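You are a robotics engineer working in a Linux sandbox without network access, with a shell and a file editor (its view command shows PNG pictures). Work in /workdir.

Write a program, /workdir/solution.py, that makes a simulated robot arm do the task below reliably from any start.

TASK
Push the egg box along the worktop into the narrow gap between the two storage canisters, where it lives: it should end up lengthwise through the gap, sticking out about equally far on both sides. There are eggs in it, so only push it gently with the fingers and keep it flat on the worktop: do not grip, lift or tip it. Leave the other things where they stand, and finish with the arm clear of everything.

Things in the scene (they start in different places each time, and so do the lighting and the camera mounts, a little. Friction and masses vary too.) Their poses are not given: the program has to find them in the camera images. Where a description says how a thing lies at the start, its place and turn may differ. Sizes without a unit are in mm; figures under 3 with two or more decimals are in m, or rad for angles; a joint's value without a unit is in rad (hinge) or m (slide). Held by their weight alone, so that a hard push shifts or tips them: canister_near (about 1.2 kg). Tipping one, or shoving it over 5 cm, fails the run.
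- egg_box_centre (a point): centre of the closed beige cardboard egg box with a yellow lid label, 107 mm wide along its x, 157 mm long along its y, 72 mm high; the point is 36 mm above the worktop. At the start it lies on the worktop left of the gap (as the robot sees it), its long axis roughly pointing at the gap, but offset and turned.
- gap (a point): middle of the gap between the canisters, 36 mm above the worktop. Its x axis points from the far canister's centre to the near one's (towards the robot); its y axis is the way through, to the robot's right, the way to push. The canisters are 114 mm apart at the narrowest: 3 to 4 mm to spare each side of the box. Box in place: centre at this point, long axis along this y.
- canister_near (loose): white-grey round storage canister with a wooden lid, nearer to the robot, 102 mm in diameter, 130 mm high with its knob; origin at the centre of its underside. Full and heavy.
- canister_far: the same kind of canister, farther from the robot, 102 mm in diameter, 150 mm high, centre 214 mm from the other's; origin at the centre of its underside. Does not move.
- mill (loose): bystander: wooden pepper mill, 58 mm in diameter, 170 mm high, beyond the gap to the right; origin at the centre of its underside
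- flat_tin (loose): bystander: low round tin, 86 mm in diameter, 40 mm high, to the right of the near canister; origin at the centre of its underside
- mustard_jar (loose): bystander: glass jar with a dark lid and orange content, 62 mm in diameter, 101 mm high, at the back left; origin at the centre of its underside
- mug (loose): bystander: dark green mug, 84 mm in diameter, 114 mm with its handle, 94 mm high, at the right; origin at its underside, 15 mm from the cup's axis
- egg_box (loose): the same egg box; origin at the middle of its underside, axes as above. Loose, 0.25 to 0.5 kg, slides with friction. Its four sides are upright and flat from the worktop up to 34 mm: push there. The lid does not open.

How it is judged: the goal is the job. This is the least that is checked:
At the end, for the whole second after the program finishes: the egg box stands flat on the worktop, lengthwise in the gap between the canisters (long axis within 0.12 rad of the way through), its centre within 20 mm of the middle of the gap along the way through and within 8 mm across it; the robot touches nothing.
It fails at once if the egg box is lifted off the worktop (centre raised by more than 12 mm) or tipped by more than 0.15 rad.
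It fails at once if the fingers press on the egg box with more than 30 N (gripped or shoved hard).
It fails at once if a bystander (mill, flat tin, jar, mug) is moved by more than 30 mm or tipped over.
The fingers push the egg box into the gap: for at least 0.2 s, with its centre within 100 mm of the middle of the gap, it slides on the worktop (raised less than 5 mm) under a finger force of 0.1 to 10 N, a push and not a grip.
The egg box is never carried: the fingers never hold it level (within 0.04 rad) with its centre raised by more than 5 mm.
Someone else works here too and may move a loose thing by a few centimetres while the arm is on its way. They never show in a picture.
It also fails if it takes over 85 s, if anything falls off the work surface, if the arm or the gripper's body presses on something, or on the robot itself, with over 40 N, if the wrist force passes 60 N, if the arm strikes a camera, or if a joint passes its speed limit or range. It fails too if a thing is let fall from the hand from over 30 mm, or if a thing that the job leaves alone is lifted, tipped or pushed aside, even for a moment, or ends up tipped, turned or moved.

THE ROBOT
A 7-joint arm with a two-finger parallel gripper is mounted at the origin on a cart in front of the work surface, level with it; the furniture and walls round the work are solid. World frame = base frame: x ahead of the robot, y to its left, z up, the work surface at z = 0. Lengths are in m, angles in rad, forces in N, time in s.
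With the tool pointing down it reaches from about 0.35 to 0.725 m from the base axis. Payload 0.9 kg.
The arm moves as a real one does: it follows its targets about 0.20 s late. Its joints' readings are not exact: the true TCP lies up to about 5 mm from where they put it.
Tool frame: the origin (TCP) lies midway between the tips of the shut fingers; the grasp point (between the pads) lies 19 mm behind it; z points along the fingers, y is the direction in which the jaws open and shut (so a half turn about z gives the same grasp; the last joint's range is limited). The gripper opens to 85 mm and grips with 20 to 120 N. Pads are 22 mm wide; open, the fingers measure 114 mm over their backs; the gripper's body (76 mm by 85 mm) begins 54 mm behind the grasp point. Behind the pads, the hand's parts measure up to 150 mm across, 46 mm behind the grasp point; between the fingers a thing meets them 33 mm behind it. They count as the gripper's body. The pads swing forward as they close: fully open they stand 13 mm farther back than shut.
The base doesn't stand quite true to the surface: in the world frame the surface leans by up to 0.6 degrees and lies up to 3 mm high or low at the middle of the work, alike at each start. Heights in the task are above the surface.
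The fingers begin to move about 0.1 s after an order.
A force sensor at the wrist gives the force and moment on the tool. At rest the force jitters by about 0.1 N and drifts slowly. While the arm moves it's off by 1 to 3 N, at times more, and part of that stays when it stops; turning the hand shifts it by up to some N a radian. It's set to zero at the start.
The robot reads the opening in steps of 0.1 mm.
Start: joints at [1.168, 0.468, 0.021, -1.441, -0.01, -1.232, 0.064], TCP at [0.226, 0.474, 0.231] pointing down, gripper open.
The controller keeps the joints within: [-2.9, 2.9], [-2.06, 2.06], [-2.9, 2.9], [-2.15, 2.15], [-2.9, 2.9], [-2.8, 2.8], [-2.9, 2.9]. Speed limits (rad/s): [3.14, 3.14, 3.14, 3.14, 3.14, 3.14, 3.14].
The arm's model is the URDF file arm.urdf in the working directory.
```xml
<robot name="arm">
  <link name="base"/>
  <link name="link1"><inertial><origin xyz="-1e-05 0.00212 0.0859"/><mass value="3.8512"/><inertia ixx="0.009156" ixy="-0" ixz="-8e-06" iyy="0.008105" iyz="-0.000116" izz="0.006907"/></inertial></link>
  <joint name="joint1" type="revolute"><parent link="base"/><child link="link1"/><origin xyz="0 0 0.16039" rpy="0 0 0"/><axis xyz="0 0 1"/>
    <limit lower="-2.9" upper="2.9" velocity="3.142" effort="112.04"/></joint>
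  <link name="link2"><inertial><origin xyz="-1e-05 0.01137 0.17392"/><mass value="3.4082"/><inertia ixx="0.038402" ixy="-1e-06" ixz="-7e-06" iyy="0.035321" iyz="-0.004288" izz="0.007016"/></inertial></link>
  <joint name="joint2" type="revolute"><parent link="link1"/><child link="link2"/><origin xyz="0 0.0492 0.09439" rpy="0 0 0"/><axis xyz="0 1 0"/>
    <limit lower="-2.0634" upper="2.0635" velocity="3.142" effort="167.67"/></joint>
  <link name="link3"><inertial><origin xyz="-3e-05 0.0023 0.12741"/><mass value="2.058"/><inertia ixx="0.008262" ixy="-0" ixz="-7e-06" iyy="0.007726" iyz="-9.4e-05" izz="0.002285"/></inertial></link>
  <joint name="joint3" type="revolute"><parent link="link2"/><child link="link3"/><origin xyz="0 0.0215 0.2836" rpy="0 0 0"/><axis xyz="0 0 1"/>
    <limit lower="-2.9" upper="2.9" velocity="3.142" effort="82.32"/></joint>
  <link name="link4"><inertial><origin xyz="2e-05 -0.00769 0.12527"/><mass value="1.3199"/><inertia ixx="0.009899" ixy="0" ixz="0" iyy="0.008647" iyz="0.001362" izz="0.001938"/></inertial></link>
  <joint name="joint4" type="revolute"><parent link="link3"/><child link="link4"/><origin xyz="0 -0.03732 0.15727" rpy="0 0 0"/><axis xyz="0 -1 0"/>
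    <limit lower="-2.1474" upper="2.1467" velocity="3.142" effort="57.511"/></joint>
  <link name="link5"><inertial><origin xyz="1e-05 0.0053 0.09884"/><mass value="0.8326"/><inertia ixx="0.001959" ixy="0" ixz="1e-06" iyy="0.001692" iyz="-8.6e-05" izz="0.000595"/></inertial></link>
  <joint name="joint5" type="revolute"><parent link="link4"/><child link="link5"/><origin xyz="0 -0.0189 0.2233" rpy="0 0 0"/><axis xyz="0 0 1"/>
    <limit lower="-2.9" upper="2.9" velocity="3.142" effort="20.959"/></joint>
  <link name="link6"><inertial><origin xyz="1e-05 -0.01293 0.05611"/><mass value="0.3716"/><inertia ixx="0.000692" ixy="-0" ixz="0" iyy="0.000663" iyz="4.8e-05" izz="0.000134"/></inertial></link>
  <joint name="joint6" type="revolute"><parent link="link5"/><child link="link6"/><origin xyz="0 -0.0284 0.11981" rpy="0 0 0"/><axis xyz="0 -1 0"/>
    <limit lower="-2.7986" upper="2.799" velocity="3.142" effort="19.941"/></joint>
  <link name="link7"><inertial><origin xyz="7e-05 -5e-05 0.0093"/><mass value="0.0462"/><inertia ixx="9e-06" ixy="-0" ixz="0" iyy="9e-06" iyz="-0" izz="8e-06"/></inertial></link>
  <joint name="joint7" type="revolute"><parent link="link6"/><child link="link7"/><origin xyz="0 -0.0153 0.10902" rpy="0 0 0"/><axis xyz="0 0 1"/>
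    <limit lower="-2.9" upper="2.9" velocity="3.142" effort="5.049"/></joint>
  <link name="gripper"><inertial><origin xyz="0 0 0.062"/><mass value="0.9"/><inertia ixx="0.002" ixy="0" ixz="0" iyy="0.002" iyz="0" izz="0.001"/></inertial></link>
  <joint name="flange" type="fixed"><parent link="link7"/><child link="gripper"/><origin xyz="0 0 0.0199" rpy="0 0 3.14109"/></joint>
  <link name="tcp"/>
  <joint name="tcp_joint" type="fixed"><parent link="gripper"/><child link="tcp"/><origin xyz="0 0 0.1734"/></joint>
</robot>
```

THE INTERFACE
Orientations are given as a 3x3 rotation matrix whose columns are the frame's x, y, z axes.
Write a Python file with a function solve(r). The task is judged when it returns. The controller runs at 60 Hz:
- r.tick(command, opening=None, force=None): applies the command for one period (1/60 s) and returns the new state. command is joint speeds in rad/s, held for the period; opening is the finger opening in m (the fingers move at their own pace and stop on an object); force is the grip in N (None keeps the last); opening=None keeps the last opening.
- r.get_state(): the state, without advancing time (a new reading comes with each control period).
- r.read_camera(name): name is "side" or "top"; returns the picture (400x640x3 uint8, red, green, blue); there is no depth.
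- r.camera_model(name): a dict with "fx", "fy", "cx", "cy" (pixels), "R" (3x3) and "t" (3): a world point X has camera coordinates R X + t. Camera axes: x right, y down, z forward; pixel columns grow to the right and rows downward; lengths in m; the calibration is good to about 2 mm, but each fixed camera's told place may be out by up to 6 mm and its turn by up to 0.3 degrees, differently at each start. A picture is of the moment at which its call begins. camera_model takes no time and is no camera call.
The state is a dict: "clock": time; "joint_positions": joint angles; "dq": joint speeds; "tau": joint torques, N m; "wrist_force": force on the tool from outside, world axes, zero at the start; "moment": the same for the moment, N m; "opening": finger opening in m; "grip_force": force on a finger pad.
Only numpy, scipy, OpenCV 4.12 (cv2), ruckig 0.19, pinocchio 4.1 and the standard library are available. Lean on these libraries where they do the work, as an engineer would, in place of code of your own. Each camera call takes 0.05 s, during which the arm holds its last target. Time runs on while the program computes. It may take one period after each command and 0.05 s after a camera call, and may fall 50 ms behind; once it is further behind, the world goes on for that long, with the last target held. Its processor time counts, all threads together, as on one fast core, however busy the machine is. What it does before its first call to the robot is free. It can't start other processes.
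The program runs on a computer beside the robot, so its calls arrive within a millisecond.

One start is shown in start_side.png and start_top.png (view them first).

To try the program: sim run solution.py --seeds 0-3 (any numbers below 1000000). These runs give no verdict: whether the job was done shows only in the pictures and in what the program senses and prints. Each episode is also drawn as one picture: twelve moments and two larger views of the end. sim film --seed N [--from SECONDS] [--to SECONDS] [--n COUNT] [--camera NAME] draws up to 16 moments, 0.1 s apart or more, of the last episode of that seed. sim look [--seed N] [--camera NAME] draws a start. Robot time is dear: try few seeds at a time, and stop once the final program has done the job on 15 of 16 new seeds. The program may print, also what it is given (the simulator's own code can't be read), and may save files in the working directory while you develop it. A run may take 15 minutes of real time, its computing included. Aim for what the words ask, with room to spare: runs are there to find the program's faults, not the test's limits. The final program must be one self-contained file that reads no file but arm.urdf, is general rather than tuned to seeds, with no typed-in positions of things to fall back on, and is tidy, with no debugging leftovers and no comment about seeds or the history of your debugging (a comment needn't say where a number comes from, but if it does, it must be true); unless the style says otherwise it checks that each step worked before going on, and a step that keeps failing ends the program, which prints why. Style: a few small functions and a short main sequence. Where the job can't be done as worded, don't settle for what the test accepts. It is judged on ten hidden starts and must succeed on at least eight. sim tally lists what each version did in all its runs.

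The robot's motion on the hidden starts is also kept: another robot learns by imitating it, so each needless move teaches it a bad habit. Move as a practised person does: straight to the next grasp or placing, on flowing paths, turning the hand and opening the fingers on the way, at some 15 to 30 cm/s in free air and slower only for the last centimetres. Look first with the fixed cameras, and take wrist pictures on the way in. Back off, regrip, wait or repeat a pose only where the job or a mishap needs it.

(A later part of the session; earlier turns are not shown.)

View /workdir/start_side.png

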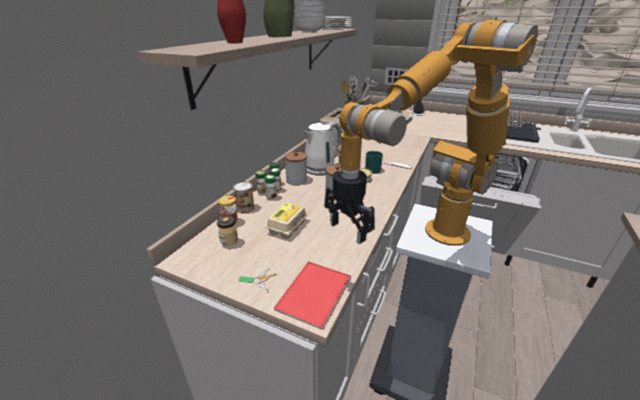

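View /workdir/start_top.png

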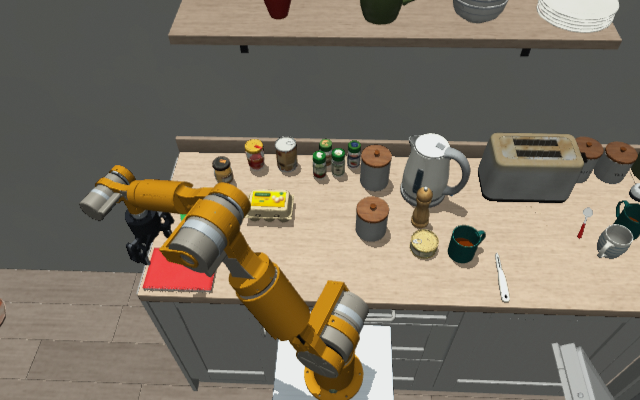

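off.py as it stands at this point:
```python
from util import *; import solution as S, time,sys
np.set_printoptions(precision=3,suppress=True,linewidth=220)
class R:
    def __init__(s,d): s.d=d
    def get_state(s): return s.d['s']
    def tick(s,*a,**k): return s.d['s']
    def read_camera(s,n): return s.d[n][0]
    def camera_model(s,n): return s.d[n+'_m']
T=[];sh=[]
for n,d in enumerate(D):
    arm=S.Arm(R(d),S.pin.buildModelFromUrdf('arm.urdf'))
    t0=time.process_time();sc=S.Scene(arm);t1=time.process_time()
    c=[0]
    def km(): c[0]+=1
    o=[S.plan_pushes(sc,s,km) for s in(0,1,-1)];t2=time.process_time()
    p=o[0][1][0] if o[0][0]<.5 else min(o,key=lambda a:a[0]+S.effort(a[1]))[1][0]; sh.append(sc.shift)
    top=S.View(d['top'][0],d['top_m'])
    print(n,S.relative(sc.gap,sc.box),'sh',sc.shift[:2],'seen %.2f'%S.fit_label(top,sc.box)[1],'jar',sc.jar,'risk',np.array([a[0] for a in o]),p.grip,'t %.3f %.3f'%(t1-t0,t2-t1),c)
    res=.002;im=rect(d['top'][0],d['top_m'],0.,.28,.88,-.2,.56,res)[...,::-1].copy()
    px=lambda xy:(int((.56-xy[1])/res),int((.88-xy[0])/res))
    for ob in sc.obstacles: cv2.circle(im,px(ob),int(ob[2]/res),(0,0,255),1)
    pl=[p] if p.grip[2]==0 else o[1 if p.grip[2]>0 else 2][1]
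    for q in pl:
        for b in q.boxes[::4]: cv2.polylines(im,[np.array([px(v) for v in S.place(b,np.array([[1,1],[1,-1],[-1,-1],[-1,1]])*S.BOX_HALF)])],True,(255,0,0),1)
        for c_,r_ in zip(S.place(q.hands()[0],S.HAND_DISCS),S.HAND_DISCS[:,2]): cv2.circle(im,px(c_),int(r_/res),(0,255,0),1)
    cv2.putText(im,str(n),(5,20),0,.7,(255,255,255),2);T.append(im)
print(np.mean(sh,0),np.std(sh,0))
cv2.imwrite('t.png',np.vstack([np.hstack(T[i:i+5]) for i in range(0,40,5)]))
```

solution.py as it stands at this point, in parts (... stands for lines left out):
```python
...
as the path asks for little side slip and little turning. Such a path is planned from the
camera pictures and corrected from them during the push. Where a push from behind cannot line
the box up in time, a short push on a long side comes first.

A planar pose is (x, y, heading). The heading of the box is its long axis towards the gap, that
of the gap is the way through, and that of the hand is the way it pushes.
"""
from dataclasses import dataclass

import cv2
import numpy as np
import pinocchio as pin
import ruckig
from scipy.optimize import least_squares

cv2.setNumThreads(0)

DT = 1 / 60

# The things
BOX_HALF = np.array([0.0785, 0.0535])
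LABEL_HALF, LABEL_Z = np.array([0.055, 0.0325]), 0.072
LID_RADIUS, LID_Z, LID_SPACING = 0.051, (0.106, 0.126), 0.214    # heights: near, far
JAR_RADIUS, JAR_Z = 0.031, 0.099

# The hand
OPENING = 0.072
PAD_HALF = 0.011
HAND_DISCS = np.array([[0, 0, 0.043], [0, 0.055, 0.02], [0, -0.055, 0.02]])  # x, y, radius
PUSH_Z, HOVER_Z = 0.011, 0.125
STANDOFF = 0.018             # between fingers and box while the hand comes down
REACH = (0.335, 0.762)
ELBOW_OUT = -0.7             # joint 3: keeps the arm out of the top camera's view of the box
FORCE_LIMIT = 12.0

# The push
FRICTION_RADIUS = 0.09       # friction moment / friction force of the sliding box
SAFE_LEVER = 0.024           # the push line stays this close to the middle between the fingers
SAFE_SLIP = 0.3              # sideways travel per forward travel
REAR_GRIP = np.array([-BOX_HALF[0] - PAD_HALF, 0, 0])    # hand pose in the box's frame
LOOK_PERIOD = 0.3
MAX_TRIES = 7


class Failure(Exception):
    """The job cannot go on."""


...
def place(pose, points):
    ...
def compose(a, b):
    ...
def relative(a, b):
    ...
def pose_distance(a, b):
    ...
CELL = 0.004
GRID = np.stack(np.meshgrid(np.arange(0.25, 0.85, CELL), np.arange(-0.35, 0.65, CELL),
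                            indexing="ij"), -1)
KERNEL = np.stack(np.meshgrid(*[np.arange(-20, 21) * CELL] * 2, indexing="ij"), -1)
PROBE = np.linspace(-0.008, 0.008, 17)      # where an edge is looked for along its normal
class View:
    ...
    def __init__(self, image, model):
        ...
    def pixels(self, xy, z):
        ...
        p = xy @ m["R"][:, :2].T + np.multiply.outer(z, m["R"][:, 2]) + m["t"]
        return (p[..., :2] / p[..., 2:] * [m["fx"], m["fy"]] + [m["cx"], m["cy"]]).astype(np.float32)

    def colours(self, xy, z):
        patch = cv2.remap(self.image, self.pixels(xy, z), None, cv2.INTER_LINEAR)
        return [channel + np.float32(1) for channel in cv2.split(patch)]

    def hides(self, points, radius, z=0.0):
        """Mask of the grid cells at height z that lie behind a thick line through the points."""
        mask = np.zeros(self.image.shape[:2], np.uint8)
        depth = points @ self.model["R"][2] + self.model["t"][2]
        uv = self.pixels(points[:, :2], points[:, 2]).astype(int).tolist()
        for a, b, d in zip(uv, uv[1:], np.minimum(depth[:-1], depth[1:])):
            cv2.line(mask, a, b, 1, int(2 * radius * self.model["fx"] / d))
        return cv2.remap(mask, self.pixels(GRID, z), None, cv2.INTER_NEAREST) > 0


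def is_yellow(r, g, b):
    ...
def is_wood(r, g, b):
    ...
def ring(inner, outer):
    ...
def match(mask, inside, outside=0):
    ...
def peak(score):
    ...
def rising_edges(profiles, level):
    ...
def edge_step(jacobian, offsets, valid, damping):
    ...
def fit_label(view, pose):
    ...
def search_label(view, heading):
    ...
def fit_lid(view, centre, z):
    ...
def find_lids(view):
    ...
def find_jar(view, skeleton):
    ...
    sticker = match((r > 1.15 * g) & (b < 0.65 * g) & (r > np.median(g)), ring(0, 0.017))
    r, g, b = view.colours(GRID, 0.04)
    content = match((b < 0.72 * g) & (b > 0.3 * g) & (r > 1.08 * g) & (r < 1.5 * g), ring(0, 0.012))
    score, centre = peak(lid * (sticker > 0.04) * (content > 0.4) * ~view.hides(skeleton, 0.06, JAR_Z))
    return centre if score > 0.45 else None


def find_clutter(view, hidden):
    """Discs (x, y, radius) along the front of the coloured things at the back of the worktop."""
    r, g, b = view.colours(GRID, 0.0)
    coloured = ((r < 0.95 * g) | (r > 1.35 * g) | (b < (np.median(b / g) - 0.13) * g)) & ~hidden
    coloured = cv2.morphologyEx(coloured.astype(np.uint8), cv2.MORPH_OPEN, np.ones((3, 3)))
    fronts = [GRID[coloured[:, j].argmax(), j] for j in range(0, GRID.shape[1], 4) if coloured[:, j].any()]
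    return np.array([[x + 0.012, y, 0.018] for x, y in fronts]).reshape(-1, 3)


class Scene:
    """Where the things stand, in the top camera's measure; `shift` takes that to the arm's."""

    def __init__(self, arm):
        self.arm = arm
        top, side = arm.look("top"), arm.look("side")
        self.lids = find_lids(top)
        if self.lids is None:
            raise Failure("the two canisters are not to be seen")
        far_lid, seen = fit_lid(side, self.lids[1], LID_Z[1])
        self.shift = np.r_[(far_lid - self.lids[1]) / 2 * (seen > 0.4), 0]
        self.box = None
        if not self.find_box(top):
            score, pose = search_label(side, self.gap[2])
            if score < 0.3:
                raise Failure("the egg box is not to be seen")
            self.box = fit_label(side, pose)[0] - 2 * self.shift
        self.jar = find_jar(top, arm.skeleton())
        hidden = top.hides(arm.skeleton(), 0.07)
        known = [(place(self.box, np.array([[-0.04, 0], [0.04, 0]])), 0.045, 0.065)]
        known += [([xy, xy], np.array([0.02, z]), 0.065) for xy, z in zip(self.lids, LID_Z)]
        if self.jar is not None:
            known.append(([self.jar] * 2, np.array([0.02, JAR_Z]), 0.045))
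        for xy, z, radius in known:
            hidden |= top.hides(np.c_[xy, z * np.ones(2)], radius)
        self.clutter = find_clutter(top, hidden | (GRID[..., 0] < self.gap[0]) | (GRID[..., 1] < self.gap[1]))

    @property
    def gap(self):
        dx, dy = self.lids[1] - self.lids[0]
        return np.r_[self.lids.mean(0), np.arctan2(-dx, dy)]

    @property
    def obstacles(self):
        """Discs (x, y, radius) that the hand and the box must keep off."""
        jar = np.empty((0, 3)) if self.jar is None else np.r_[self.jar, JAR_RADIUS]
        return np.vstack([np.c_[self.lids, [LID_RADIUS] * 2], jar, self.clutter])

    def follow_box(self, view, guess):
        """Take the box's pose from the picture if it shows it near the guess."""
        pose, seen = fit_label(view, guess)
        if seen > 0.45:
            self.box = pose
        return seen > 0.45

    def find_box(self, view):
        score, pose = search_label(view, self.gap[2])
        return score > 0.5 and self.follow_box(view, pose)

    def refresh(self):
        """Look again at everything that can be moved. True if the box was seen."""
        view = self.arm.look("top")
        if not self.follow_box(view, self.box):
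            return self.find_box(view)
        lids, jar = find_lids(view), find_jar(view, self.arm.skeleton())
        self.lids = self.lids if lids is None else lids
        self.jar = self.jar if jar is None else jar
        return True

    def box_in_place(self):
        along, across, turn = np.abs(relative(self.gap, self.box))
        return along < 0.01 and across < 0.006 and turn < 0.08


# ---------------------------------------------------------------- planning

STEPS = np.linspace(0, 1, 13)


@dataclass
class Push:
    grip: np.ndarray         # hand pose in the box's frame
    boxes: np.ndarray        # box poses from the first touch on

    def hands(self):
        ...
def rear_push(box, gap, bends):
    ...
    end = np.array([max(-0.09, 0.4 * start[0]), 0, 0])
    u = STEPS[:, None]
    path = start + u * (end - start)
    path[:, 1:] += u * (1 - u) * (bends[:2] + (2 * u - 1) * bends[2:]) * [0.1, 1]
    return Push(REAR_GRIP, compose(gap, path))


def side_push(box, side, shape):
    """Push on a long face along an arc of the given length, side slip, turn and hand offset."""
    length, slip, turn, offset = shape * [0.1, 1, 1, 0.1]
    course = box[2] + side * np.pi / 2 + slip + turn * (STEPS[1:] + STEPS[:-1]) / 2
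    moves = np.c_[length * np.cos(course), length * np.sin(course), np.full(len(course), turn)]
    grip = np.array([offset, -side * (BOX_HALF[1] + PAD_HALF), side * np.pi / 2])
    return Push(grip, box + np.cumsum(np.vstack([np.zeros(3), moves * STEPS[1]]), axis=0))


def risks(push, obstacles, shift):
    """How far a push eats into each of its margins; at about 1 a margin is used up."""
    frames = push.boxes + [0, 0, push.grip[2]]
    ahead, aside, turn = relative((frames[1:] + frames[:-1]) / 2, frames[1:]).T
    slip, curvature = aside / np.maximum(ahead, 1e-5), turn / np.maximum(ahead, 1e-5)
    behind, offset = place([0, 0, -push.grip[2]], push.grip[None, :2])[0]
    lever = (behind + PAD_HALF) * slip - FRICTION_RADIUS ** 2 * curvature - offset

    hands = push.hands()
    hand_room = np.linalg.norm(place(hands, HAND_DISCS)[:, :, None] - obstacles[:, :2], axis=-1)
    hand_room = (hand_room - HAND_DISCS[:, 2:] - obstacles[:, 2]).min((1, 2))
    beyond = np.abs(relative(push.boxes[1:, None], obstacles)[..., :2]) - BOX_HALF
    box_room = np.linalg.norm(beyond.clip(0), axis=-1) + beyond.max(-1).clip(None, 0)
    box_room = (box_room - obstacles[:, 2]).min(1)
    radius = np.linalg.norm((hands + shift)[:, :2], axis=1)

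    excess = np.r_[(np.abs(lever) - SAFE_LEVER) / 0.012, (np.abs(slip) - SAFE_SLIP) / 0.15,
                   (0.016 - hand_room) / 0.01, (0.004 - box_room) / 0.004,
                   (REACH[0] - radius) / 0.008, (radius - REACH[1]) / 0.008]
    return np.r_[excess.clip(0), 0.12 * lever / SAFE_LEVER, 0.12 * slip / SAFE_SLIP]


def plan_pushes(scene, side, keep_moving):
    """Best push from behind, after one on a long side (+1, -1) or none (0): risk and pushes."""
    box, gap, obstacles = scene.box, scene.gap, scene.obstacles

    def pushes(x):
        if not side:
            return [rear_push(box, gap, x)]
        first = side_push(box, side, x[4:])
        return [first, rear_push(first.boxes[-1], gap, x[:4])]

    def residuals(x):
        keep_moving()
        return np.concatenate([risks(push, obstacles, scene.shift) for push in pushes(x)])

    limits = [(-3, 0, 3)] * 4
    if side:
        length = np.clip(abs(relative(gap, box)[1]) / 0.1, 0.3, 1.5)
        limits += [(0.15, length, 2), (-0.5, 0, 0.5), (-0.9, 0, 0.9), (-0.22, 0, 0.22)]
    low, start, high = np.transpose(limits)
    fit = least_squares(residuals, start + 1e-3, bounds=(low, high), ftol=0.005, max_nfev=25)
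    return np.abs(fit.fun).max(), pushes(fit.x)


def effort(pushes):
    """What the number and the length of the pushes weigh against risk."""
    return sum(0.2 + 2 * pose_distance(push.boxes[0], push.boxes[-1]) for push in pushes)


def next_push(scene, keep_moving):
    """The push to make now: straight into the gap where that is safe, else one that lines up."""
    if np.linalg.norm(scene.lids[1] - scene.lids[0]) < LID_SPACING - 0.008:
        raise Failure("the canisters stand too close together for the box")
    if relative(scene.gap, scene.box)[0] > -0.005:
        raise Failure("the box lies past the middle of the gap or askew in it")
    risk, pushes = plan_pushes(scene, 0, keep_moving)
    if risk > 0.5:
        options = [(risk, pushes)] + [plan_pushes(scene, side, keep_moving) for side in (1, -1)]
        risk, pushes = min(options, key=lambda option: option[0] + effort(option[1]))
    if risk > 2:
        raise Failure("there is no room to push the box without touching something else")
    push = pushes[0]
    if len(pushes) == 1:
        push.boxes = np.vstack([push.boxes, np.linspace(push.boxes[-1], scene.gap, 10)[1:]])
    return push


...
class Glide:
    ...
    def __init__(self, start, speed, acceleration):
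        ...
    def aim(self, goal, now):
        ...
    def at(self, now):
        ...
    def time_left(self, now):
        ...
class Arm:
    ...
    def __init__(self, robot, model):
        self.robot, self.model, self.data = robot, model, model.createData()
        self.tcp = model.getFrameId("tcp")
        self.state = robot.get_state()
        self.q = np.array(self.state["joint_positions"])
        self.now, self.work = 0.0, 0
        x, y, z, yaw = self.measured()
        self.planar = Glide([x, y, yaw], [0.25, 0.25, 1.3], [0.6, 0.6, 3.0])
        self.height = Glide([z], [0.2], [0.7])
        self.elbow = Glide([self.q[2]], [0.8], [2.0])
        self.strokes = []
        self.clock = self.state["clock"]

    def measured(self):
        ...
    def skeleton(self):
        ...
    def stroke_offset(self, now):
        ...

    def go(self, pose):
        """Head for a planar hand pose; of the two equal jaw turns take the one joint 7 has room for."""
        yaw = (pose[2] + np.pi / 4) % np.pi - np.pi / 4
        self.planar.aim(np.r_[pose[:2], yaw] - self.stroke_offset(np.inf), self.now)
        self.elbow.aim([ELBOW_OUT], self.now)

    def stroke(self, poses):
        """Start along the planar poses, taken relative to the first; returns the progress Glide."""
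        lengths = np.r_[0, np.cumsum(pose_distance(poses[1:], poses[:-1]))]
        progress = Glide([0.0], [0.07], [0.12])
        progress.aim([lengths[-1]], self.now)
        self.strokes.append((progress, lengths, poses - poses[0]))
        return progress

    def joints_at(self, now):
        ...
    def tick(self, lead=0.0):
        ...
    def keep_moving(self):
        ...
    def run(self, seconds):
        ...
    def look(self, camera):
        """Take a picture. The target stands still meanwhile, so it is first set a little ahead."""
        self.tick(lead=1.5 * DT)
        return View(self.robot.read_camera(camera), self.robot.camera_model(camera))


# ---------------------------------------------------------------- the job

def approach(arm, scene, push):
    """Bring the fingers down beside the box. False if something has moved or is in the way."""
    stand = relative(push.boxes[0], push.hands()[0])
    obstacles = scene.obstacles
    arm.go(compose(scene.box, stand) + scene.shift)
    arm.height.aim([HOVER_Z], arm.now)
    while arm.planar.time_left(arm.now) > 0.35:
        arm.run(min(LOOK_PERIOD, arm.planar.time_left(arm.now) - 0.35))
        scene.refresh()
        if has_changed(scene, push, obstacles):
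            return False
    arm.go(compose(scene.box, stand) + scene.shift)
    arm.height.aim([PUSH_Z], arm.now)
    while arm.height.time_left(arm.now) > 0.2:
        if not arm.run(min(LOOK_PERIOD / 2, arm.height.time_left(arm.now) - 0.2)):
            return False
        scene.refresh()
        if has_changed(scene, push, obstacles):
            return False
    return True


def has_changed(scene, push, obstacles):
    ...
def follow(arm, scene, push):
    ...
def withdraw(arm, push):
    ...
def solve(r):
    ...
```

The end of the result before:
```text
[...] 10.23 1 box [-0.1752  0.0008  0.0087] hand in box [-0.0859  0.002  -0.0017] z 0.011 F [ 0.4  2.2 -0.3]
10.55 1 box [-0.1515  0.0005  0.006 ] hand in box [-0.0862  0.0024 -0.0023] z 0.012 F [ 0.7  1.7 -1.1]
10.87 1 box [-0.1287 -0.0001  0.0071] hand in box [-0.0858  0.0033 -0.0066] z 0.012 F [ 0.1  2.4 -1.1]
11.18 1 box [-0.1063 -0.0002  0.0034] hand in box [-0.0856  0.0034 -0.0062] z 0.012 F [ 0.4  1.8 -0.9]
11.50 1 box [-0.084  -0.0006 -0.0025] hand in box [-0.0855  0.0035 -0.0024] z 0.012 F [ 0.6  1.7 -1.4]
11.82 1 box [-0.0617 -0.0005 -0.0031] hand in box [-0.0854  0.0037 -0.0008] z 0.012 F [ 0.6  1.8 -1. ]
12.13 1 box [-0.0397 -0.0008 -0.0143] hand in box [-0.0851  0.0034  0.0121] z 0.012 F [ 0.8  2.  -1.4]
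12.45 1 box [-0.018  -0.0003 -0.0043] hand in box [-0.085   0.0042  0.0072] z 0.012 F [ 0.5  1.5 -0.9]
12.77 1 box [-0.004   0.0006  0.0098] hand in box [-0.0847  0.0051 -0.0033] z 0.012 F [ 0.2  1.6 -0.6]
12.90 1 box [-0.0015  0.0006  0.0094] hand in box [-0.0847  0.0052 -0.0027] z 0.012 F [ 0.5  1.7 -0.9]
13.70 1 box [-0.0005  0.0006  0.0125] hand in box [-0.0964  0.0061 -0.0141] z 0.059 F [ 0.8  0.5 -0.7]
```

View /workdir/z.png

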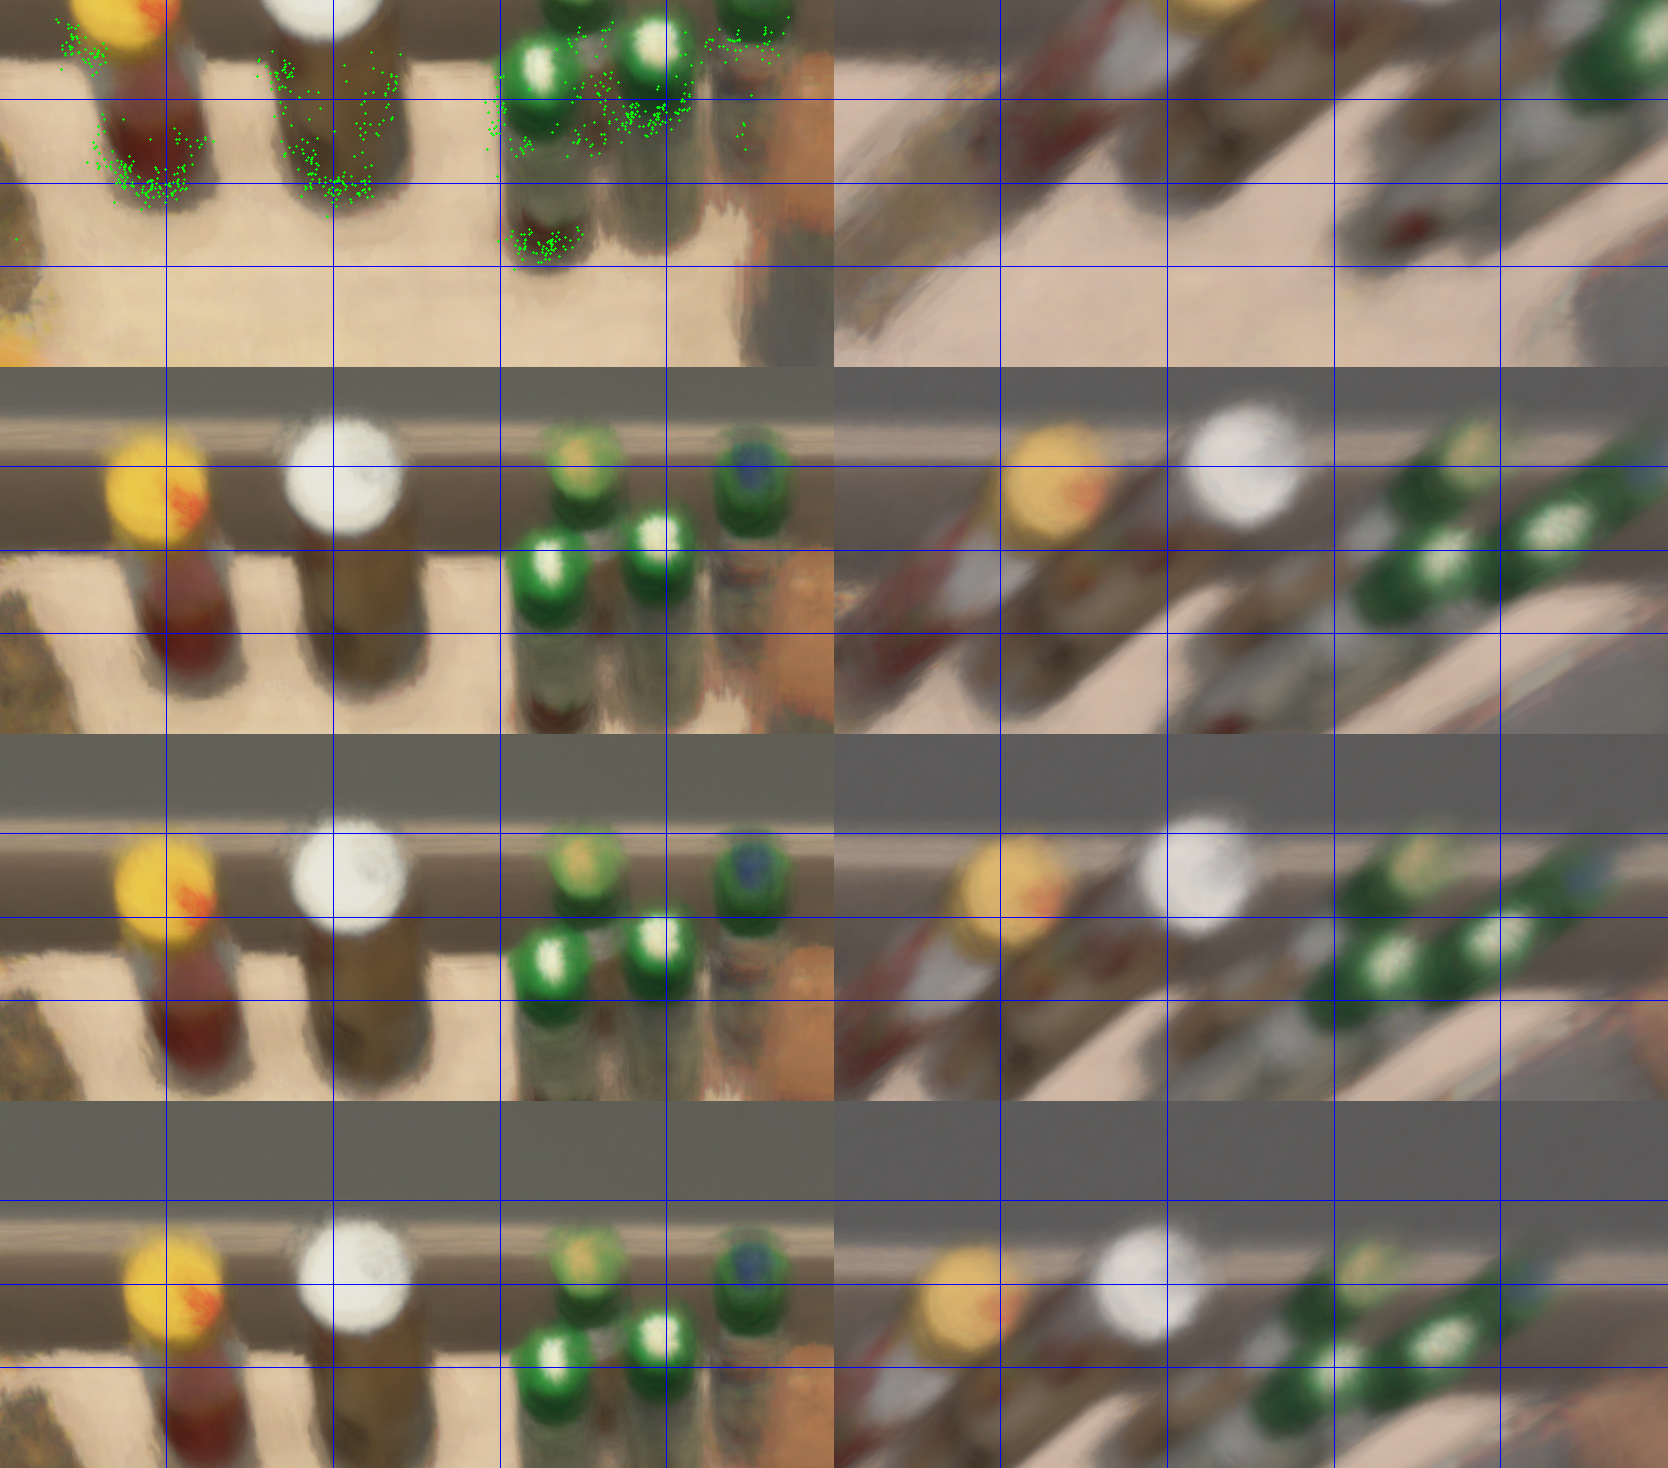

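```bash
cd /workdir; python - <<'E'
s=open('solution.py').read()
def rep(a,b):
    global s
    assert a in s,a
    s=s.replace(a,b)
def block(a,b,new):
    global s
    i=s.index(a);j=s.index(b) if b else len(s)
    s=s[:i]+new+s[j:]
rep("from scipy.optimize","from scipy.ndimage import grey_opening\nfrom scipy.optimize")
rep("JAR_RADIUS, JAR_Z = 0.031, 0.099","JAR_RADIUS, JAR_Z = 0.031, 0.099    # the lids of the jars at the back are about as high")
rep("def hides(self, points, radius, z=0.0)","def hides(self, points, radius, z)")
block("def find_clutter","class Scene",'''def find_back_row(view, hidden):
    """Discs (x, y, radius) along the row of jars at the back, from their yellow and green lids."""
    r, g, b = view.colours(GRID, JAR_Z)
    lids = (((b < 0.6 * g) & (g > 0.74 * r)) | ((r < 0.8 * g) & (b < 0.8 * g))) & ~hidden
    lids = cv2.morphologyEx(lids.astype(np.uint8), cv2.MORPH_OPEN, np.ones((4, 4))) > 0
    front = np.where(lids, GRID[..., 0], np.inf).min(0)
    front = grey_opening(front, int(0.24 / CELL))    # what stands between the lids is solid too
    discs = np.c_[front + 0.02, GRID[0, :, 1], np.full(len(front), 0.02)][::4]
    return discs[np.isfinite(discs[:, 0])]


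''')
block("        hidden = top.hides(arm.skeleton(), 0.07)","    @property\n    def gap",'''        hidden = top.hides(arm.skeleton(), 0.07, JAR_Z) | (GRID[..., 0] < self.gap[0])
        label = np.c_[place(self.box, np.array([[-0.04, 0], [0.04, 0]])), [LABEL_Z] * 2]
        hidden |= top.hides(label, 0.05, JAR_Z)
        if self.jar is not None:
            hidden |= top.hides(np.c_[[self.jar] * 2, [0.02, JAR_Z]], 0.04, JAR_Z)
        row = find_back_row(top, hidden)
        self.back_row = row[row[:, 1] > self.gap[1]]

''')
rep("jar, self.clutter]","jar, self.back_row]")
rep("self.shift = np.r_[(far_lid - self.lids[1]) / 2 * (seen > 0.4), 0]\n","disagreement = np.r_[far_lid - self.lids[1], 0] * (seen > 0.4)\n        self.shift = disagreement * [0.5, 0.2, 0]    # the side camera judges y poorly\n")
rep("[0] - 2 * self.shift","[0] - disagreement")
rep("PAD_HALF = 0.011\n","PAD_HALF = 0.011\nFINGER = OPENING / 2 + 0.004     # from the middle of the hand to the middle of a fingertip\n")
rep("""    boxes: np.ndarray        # box poses from the first touch on
""","""    boxes: np.ndarray        # box poses from the first touch on
    one_finger: bool = False
""")
block("def side_push","def risks",'''def side_push(box, side, shape):
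    """Push on a long face along an arc of the given length, side slip, turn and hand offset."""
    length, slip, turn, offset = shape * [0.1, 1, 1, 0.1]
    course = box[2] + side * np.pi / 2 + slip + turn * (STEPS[1:] + STEPS[:-1]) / 2
    moves = np.c_[length * np.cos(course), length * np.sin(course), np.full(len(course), turn)]
    grip = np.array([offset, -side * (BOX_HALF[1] + PAD_HALF), side * np.pi / 2])
    return Push(grip, box + np.cumsum(np.vstack([np.zeros(3), moves * STEPS[1]]), axis=0))


def nudge(box, shape):
    """Short straight push from behind with the far finger alone, where the hand has little room."""
    return Push(REAR_GRIP - [0, FINGER, 0], compose(box, STEPS[:, None] * [0.1 * shape[0], 0, 0]), True)


''')
rep("curvature - offset\n","curvature - offset - FINGER * push.one_finger\n")
block("def plan_pushes","def effort",'''def plan_pushes(scene, keep_moving, first_push=None, first_limits=()):
    """The safest push from behind, after a first push of the given kind if any: risk and pushes."""
    gap, obstacles = scene.gap, scene.obstacles

    def pushes(x):
        if first_push is None:
            return [rear_push(scene.box, gap, x)]
        first = first_push(x[4:])
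        return [first, rear_push(first.boxes[-1], gap, x[:4])]

    def residuals(x):
        keep_moving()
        return np.concatenate([risks(push, obstacles, scene.shift) for push in pushes(x)])

    low, start, high = np.transpose([(-3, 0, 3)] * 4 + list(first_limits))
    fit = least_squares(residuals, start + 1e-3, bounds=(low, high), ftol=0.005, max_nfev=25)
    return np.abs(fit.fun).max(), pushes(fit.x)


''')
block("    risk, pushes = plan_pushes(scene, 0","    if risk > 2",'''    risk, pushes = plan_pushes(scene, keep_moving)
    if risk > 0.5:
        length = np.clip(abs(across) / 0.1, 0.3, 1.5)
        arcs = [(0.15, length, 2), (-0.5, 0, 0.5), (-0.9, 0, 0.9), (-0.22, 0, 0.22)]
        options = [(risk, pushes), plan_pushes(scene, keep_moving, partial(nudge, scene.box), [(0.3, 0.6, 1.1)])]
        options += [plan_pushes(scene, keep_moving, partial(side_push, scene.box, side), arcs) for side in (1, -1)]
        risk, pushes = min(options, key=lambda option: option[0] + effort(option[1]))
''')
rep("if risk > 2:","if risk > 1.5:")
rep("    if relative(scene.gap, scene.box)[0] > -0.005:","    along, across, _ = relative(scene.gap, scene.box)\n    if along > -0.005:")
rep("from dataclasses import dataclass\n","from dataclasses import dataclass\nfrom functools import partial\n")
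rep("[0.25, 0.25, 1.3], [0.6, 0.6, 3.0]","[0.25, 0.25, 1.6], [0.6, 0.6, 4.0]")
rep("MAX_TRIES = 7","MAX_TRIES = 8")
rep("""    def stroke(self, poses)""",'''    def rise(self):
        """Head for hovering height; returns once the fingertips are above the box."""
        self.height.aim([HOVER_Z], self.now)
        while self.height.at(self.now)[0] < LABEL_Z:
            self.tick()

    def stroke(self, poses)''')
block("def approach","",'''def has_changed(scene, push, obstacles, tolerance):
    """Look again: does the scene differ from the one that the push was planned for?"""
    scene.refresh()
    return (pose_distance(scene.box, push.boxes[0]) > tolerance or scene.obstacles.shape != obstacles.shape
            or np.abs(scene.obstacles - obstacles).max() > 0.01)


def approach(arm, scene, push):
    """Bring the fingers down beside the box. False if something has moved or is in the way."""
    obstacles = scene.obstacles
    if arm.height.goal[0] != PUSH_Z or push.grip[2] != 0:    # else they are behind the box already
        arm.rise()
    arm.go(push.hands()[0] + scene.shift)
    while (left := arm.planar.time_left(arm.now) - 0.35) > 0:
        if not arm.run(min(LOOK_PERIOD, left)) or has_changed(scene, push, obstacles, 0.005):
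            return False
    arm.height.aim([PUSH_Z], arm.now)
    while (left := max(arm.height.time_left(arm.now), arm.planar.time_left(arm.now)) - 0.2) > 0:
        if not arm.run(min(LOOK_PERIOD, left)) or has_changed(scene, push, obstacles, 0.01):
            arm.height.aim([HOVER_Z], arm.now)
            return False
    return True


def follow(arm, scene, push):
    """Make the push, shifting the hand to keep the box on its path; breaks off if it strays."""
    progress = arm.stroke(push.hands())
    half_turns = np.array([0, 0, np.pi * round((arm.measured()[3] - push.hands()[0, 2]) / np.pi)])
    box_in_hand = relative(push.grip, np.zeros(3))
    correction = scene.shift.copy()    # where the hand's pose puts the box, less where it is seen
    while (left := progress.time_left(arm.now)) > 0 and arm.run(min(LOOK_PERIOD, left)):
        if progress.at(arm.now)[0] < STANDOFF + 0.02 and left > LOOK_PERIOD:
            continue
        view = arm.look("top")
        held = compose(arm.measured()[[0, 1, 3]] - half_turns, box_in_hand)
        scene.box = held - correction
        if not scene.follow_box(view, scene.box):
            continue
        if pose_distance(scene.box, push.boxes).min() > 0.025 or abs(held[2] - scene.box[2]) > 0.12:
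            break
        step = [0.6, 0.6, 0.2] * ((held - scene.box).clip([-1, -1, -0.025], [1, 1, 0.025]) - correction)
        step /= max(1, pose_distance(step, 0) / 0.003)
        correction += step
        arm.planar.aim(arm.planar.goal + step, arm.now)
    progress.aim(progress.at(arm.now), arm.now)


def withdraw(arm, scene, push):
    """Back the fingers off the box and, unless they push on from behind, start to lift them."""
    arm.planar.aim(compose(np.r_[0, 0, scene.box[2] + push.grip[2]], np.array([-0.014, 0, 0])) * [1, 1, 0]
                   + arm.planar.goal, arm.now)
    arm.run(0.15)
    if not push.one_finger:
        arm.height.aim([HOVER_Z], arm.now)


def solve(r):
    arm = Arm(r, pin.buildModelFromUrdf("arm.urdf"))
    try:
        scene = Scene(arm)
        for _ in range(MAX_TRIES):
            push = next_push(scene, arm.keep_moving)
            if approach(arm, scene, push):
                follow(arm, scene, push)
                withdraw(arm, scene, push)
            if scene.refresh() and scene.box_in_place():
                print("The egg box is in the gap.")
                break
        else:
            raise Failure(f"the box is not in place after {MAX_TRIES} tries")
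    except Failure as reason:
        print("Stopped:", reason)
    arm.rise()
    arm.run(arm.height.time_left(arm.now) + 0.3)
''')
open('solution.py','w').write(s)
s=open('off.py').read()
block("    c=[0]","    top=S.View","""    o=[];pp=S.plan_pushes
    def rec(*a): o.append(pp(*a)); return o[-1]
    S.plan_pushes=rec;c=0
    try: p=S.next_push(sc,lambda:0)
    except S.Failure as e: print(e); p=o[0][1][0]
    S.plan_pushes=pp;t2=time.process_time();sh.append(sc.shift)
""")
rep("pl=[p] if p.grip[2]==0 else o[1 if p.grip[2]>0 else 2][1]","pl=[a[1] for a in o if a[1][0] is p][0]")
open('off.py','w').write(s)
s=open('dbg_tail.py').read()
open('dbg_tail.py','w').write(s)
E
OMP_NUM_THREADS=1 python off.py | cut -c1-170
```

View /workdir/t.png

```text
0 [-0.284 -0.044  0.173] sh [-0.006  0.006] seen 0.96 jar [0.738 0.43 ] risk [0.14] [-0.089  0.     0.   ] t 0.094 0.038 0
1 [-0.181  0.108  0.005] sh [ 0.003 -0.   ] seen 0.84 jar [0.646 0.466] risk [5.414 8.454 5.288 0.824] [ 0.     0.065 -1.571] t 0.075 0.164 0
2 [-0.265 -0.127 -0.338] sh [0.001 0.   ] seen 0.96 jar [0.698 0.41 ] risk [8.982 6.584 0.063 1.371] [ 0.021 -0.065  1.571] t 0.078 0.281 0
3 [-0.329  0.066 -0.225] sh [-0.004  0.004] seen 0.96 jar [0.742 0.406] risk [1.841 0.072 1.825 0.131] [-0.089 -0.04   0.   ] t 0.071 0.235 0
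4 [-0.204 -0.035 -0.474] sh [0.002 0.002] seen 0.96 jar [0.718 0.386] risk [7.29  7.142 0.451 1.027] [ 0.021 -0.065  1.571] t 0.076 0.229 0
5 [-0.328 -0.095 -0.007] sh [0.005 0.004] seen 0.81 jar [0.71  0.378] risk [0.4] [-0.089  0.     0.   ] t 0.071 0.057 0
6 [-0.327 -0.077 -0.086] sh [-0.002  0.001] seen 0.66 jar [0.682 0.398] risk [0.126] [-0.089  0.     0.   ] t 0.110 0.053 0
7 [-0.204 -0.062  0.155] sh [-0.002  0.001] seen 0.96 jar [0.678 0.39 ] risk [0.55  0.921 0.098 0.569] [-0.015 -0.065  1.571] t 0.075 0.244 0
8 [-0.435  0.006  0.247] sh [-0.  0.] seen 0.59 jar [0.686 0.362] risk [0.075] [-0.089  0.     0.   ] t 0.077 0.044 0
9 [-0.175  0.016 -0.014] sh [ 0.001 -0.001] seen 0.31 jar [0.674 0.378] risk [0.432] [-0.089  0.     0.   ] t 0.095 0.034 0
10 [-0.209 -0.104  0.04 ] sh [-0.002  0.004] seen 0.96 jar [0.658 0.382] risk [3.491 5.085 0.184 1.156] [ 0.013 -0.065  1.571] t 0.069 0.209 0
11 [-0.318 -0.095 -0.336] sh [0.012 0.001] seen 0.96 jar [0.666 0.394] risk [4.904 2.926 0.314 0.314] [ 0.022 -0.065  1.571] t 0.057 0.189 0
12 [-0.399  0.042  0.223] sh [0.002 0.001] seen 0.66 jar [0.698 0.382] risk [0.155] [-0.089  0.     0.   ] t 0.066 0.055 0
13 [-0.253 -0.018 -0.436] sh [0.001 0.002] seen 0.96 jar [0.682 0.386] risk [3.889 2.667 0.051 0.612] [ 0.022 -0.065  1.571] t 0.076 0.350 0
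14 [-0.424 -0.059 -0.192] sh [-0.006  0.001] seen 0.31 jar [0.686 0.358] risk [0.12] [-0.089  0.     0.   ] t 0.093 0.055 0
15 [-0.373  0.044  0.061] sh [-0.002  0.002] seen 0.96 jar [0.75  0.446] risk [0.165] [-0.089  0.     0.   ] t 0.063 0.006 0
16 [-0.315  0.031  0.13 ] sh [ 0.004 -0.001] seen 0.71 jar [0.674 0.41 ] risk [0.191] [-0.089  0.     0.   ] t 0.071 0.042 0
17 [-0.299  0.014  0.301] sh [0.002 0.001] seen 0.96 jar [0.694 0.414] risk [0.121] [-0.089  0.     0.   ] t 0.072 0.065 0
18 [-0.312 -0.03   0.194] sh [0.001 0.002] seen 0.96 jar [0.738 0.41 ] risk [0.248] [-0.089  0.     0.   ] t 0.066 0.006 0
19 [-0.375 -0.012 -0.009] sh [0.002 0.001] seen 0.71 jar [0.658 0.418] risk [0.207] [-0.089  0.     0.   ] t 0.071 0.007 0
20 [-0.184 -0.109  0.153] sh [0.003 0.001] seen 0.94 jar [0.674 0.382] risk [4.737 7.663 0.215 2.691] [ 0.005 -0.065  1.571] t 0.069 0.237 0
21 [-0.333 -0.043 -0.11 ] sh [-0.011  0.002] seen 0.91 jar [0.714 0.442] risk [0.12] [-0.089  0.     0.   ] t 0.073 0.037 0
22 [-0.409 -0.002  0.234] sh [-0.002  0.003] seen 0.00 jar [0.714 0.41 ] risk [0.117] [-0.089  0.     0.   ] t 0.100 0.008 0
23 [-0.227 -0.131 -0.102] sh [-0.001  0.004] seen 0.81 jar [0.714 0.374] risk [6.155 6.734 0.024 2.41 ] [ 0.008 -0.065  1.571] t 0.071 0.233 0
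24 [-0.438 -0.088 -0.149] sh [ 0.006 -0.002] seen 0.21 jar [0.65  0.434] risk [0.252] [-0.089  0.     0.   ] t 0.095 0.049 0
25 [-0.248 -0.054  0.127] sh [0.002 0.002] seen 0.96 jar None risk [0.385] [-0.089  0.     0.   ] t 0.069 0.035 0
26 [-0.344  0.036 -0.27 ] sh [0.002 0.003] seen 0.96 jar [0.662 0.39 ] risk [1.17  0.119 1.08  0.119] [-0.089 -0.04   0.   ] t 0.071 0.291 0
27 [-0.268 -0.052 -0.241] sh [-0.008  0.003] seen 0.96 jar [0.718 0.402] risk [2.734 2.345 0.018 0.123] [ 0.022 -0.065  1.571] t 0.079 0.256 0
28 [-0.416 -0.025  0.311] sh [-0.003  0.001] seen 0.00 jar [0.706 0.418] risk [0.064] [-0.089  0.     0.   ] t 0.107 0.037 0
29 [-0.304  0.023 -0.024] sh [0.    0.004] seen 0.94 jar [0.654 0.386] risk [0.313] [-0.089  0.     0.   ] t 0.065 0.008 0
30 [-0.327  0.056 -0.07 ] sh [-0.007  0.   ] seen 0.96 jar [0.722 0.41 ] risk [0.093] [-0.089  0.     0.   ] t 0.073 0.007 0
31 [-0.27  -0.004 -0.39 ] sh [0.008 0.002] seen 0.96 jar [0.718 0.41 ] risk [0.287] [-0.089  0.     0.   ] t 0.074 0.043 0
32 [-0.249  0.022  0.177] sh [-0.  0.] seen 0.87 jar [0.67  0.382] risk [0.121] [-0.089  0.     0.   ] t 0.081 0.058 0
33 [-0.155 -0.023  0.139] sh [-0.001  0.002] seen 0.57 jar [0.686 0.37 ] risk [0.353] [-0.089  0.     0.   ] t 0.104 0.055 0
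34 [-0.339 -0.015  0.04 ] sh [-0.004  0.001] seen 0.00 jar [0.662 0.434] risk [0.016] [-0.089  0.     0.   ] t 0.102 0.028 0
35 [-0.22  -0.087  0.028] sh [-0.004  0.003] seen 0.96 jar [0.658 0.414] risk [2.377 3.42  0.02  1.72 ] [ 0.001 -0.065  1.571] t 0.076 0.198 0
36 [-0.375 -0.017  0.152] sh [0.003 0.001] seen 0.64 jar None risk [0.258] [-0.089  0.     0.   ] t 0.089 0.005 0
37 [-0.33  -0.108 -0.204] sh [ 0.003 -0.   ] seen 0.96 jar [0.69 0.43] risk [3.294 2.155 0.105 0.123] [ 0.015 -0.065  1.571] t 0.062 0.176 0
38 [-0.359 -0.056  0.031] sh [-0.005 -0.   ] seen 0.70 jar [0.662 0.418] risk [0.082] [-0.089  0.     0.   ] t 0.086 0.008 0
39 [-0.263 -0.069 -0.331] sh [0.001 0.001] seen 0.96 jar [0.73 0.41] risk [5.085 4.187 0.075 0.469] [ 0.022 -0.065  1.571] t 0.080 0.291 0
[-0.     0.002  0.   ] [0.004 0.002 0.   ]
```

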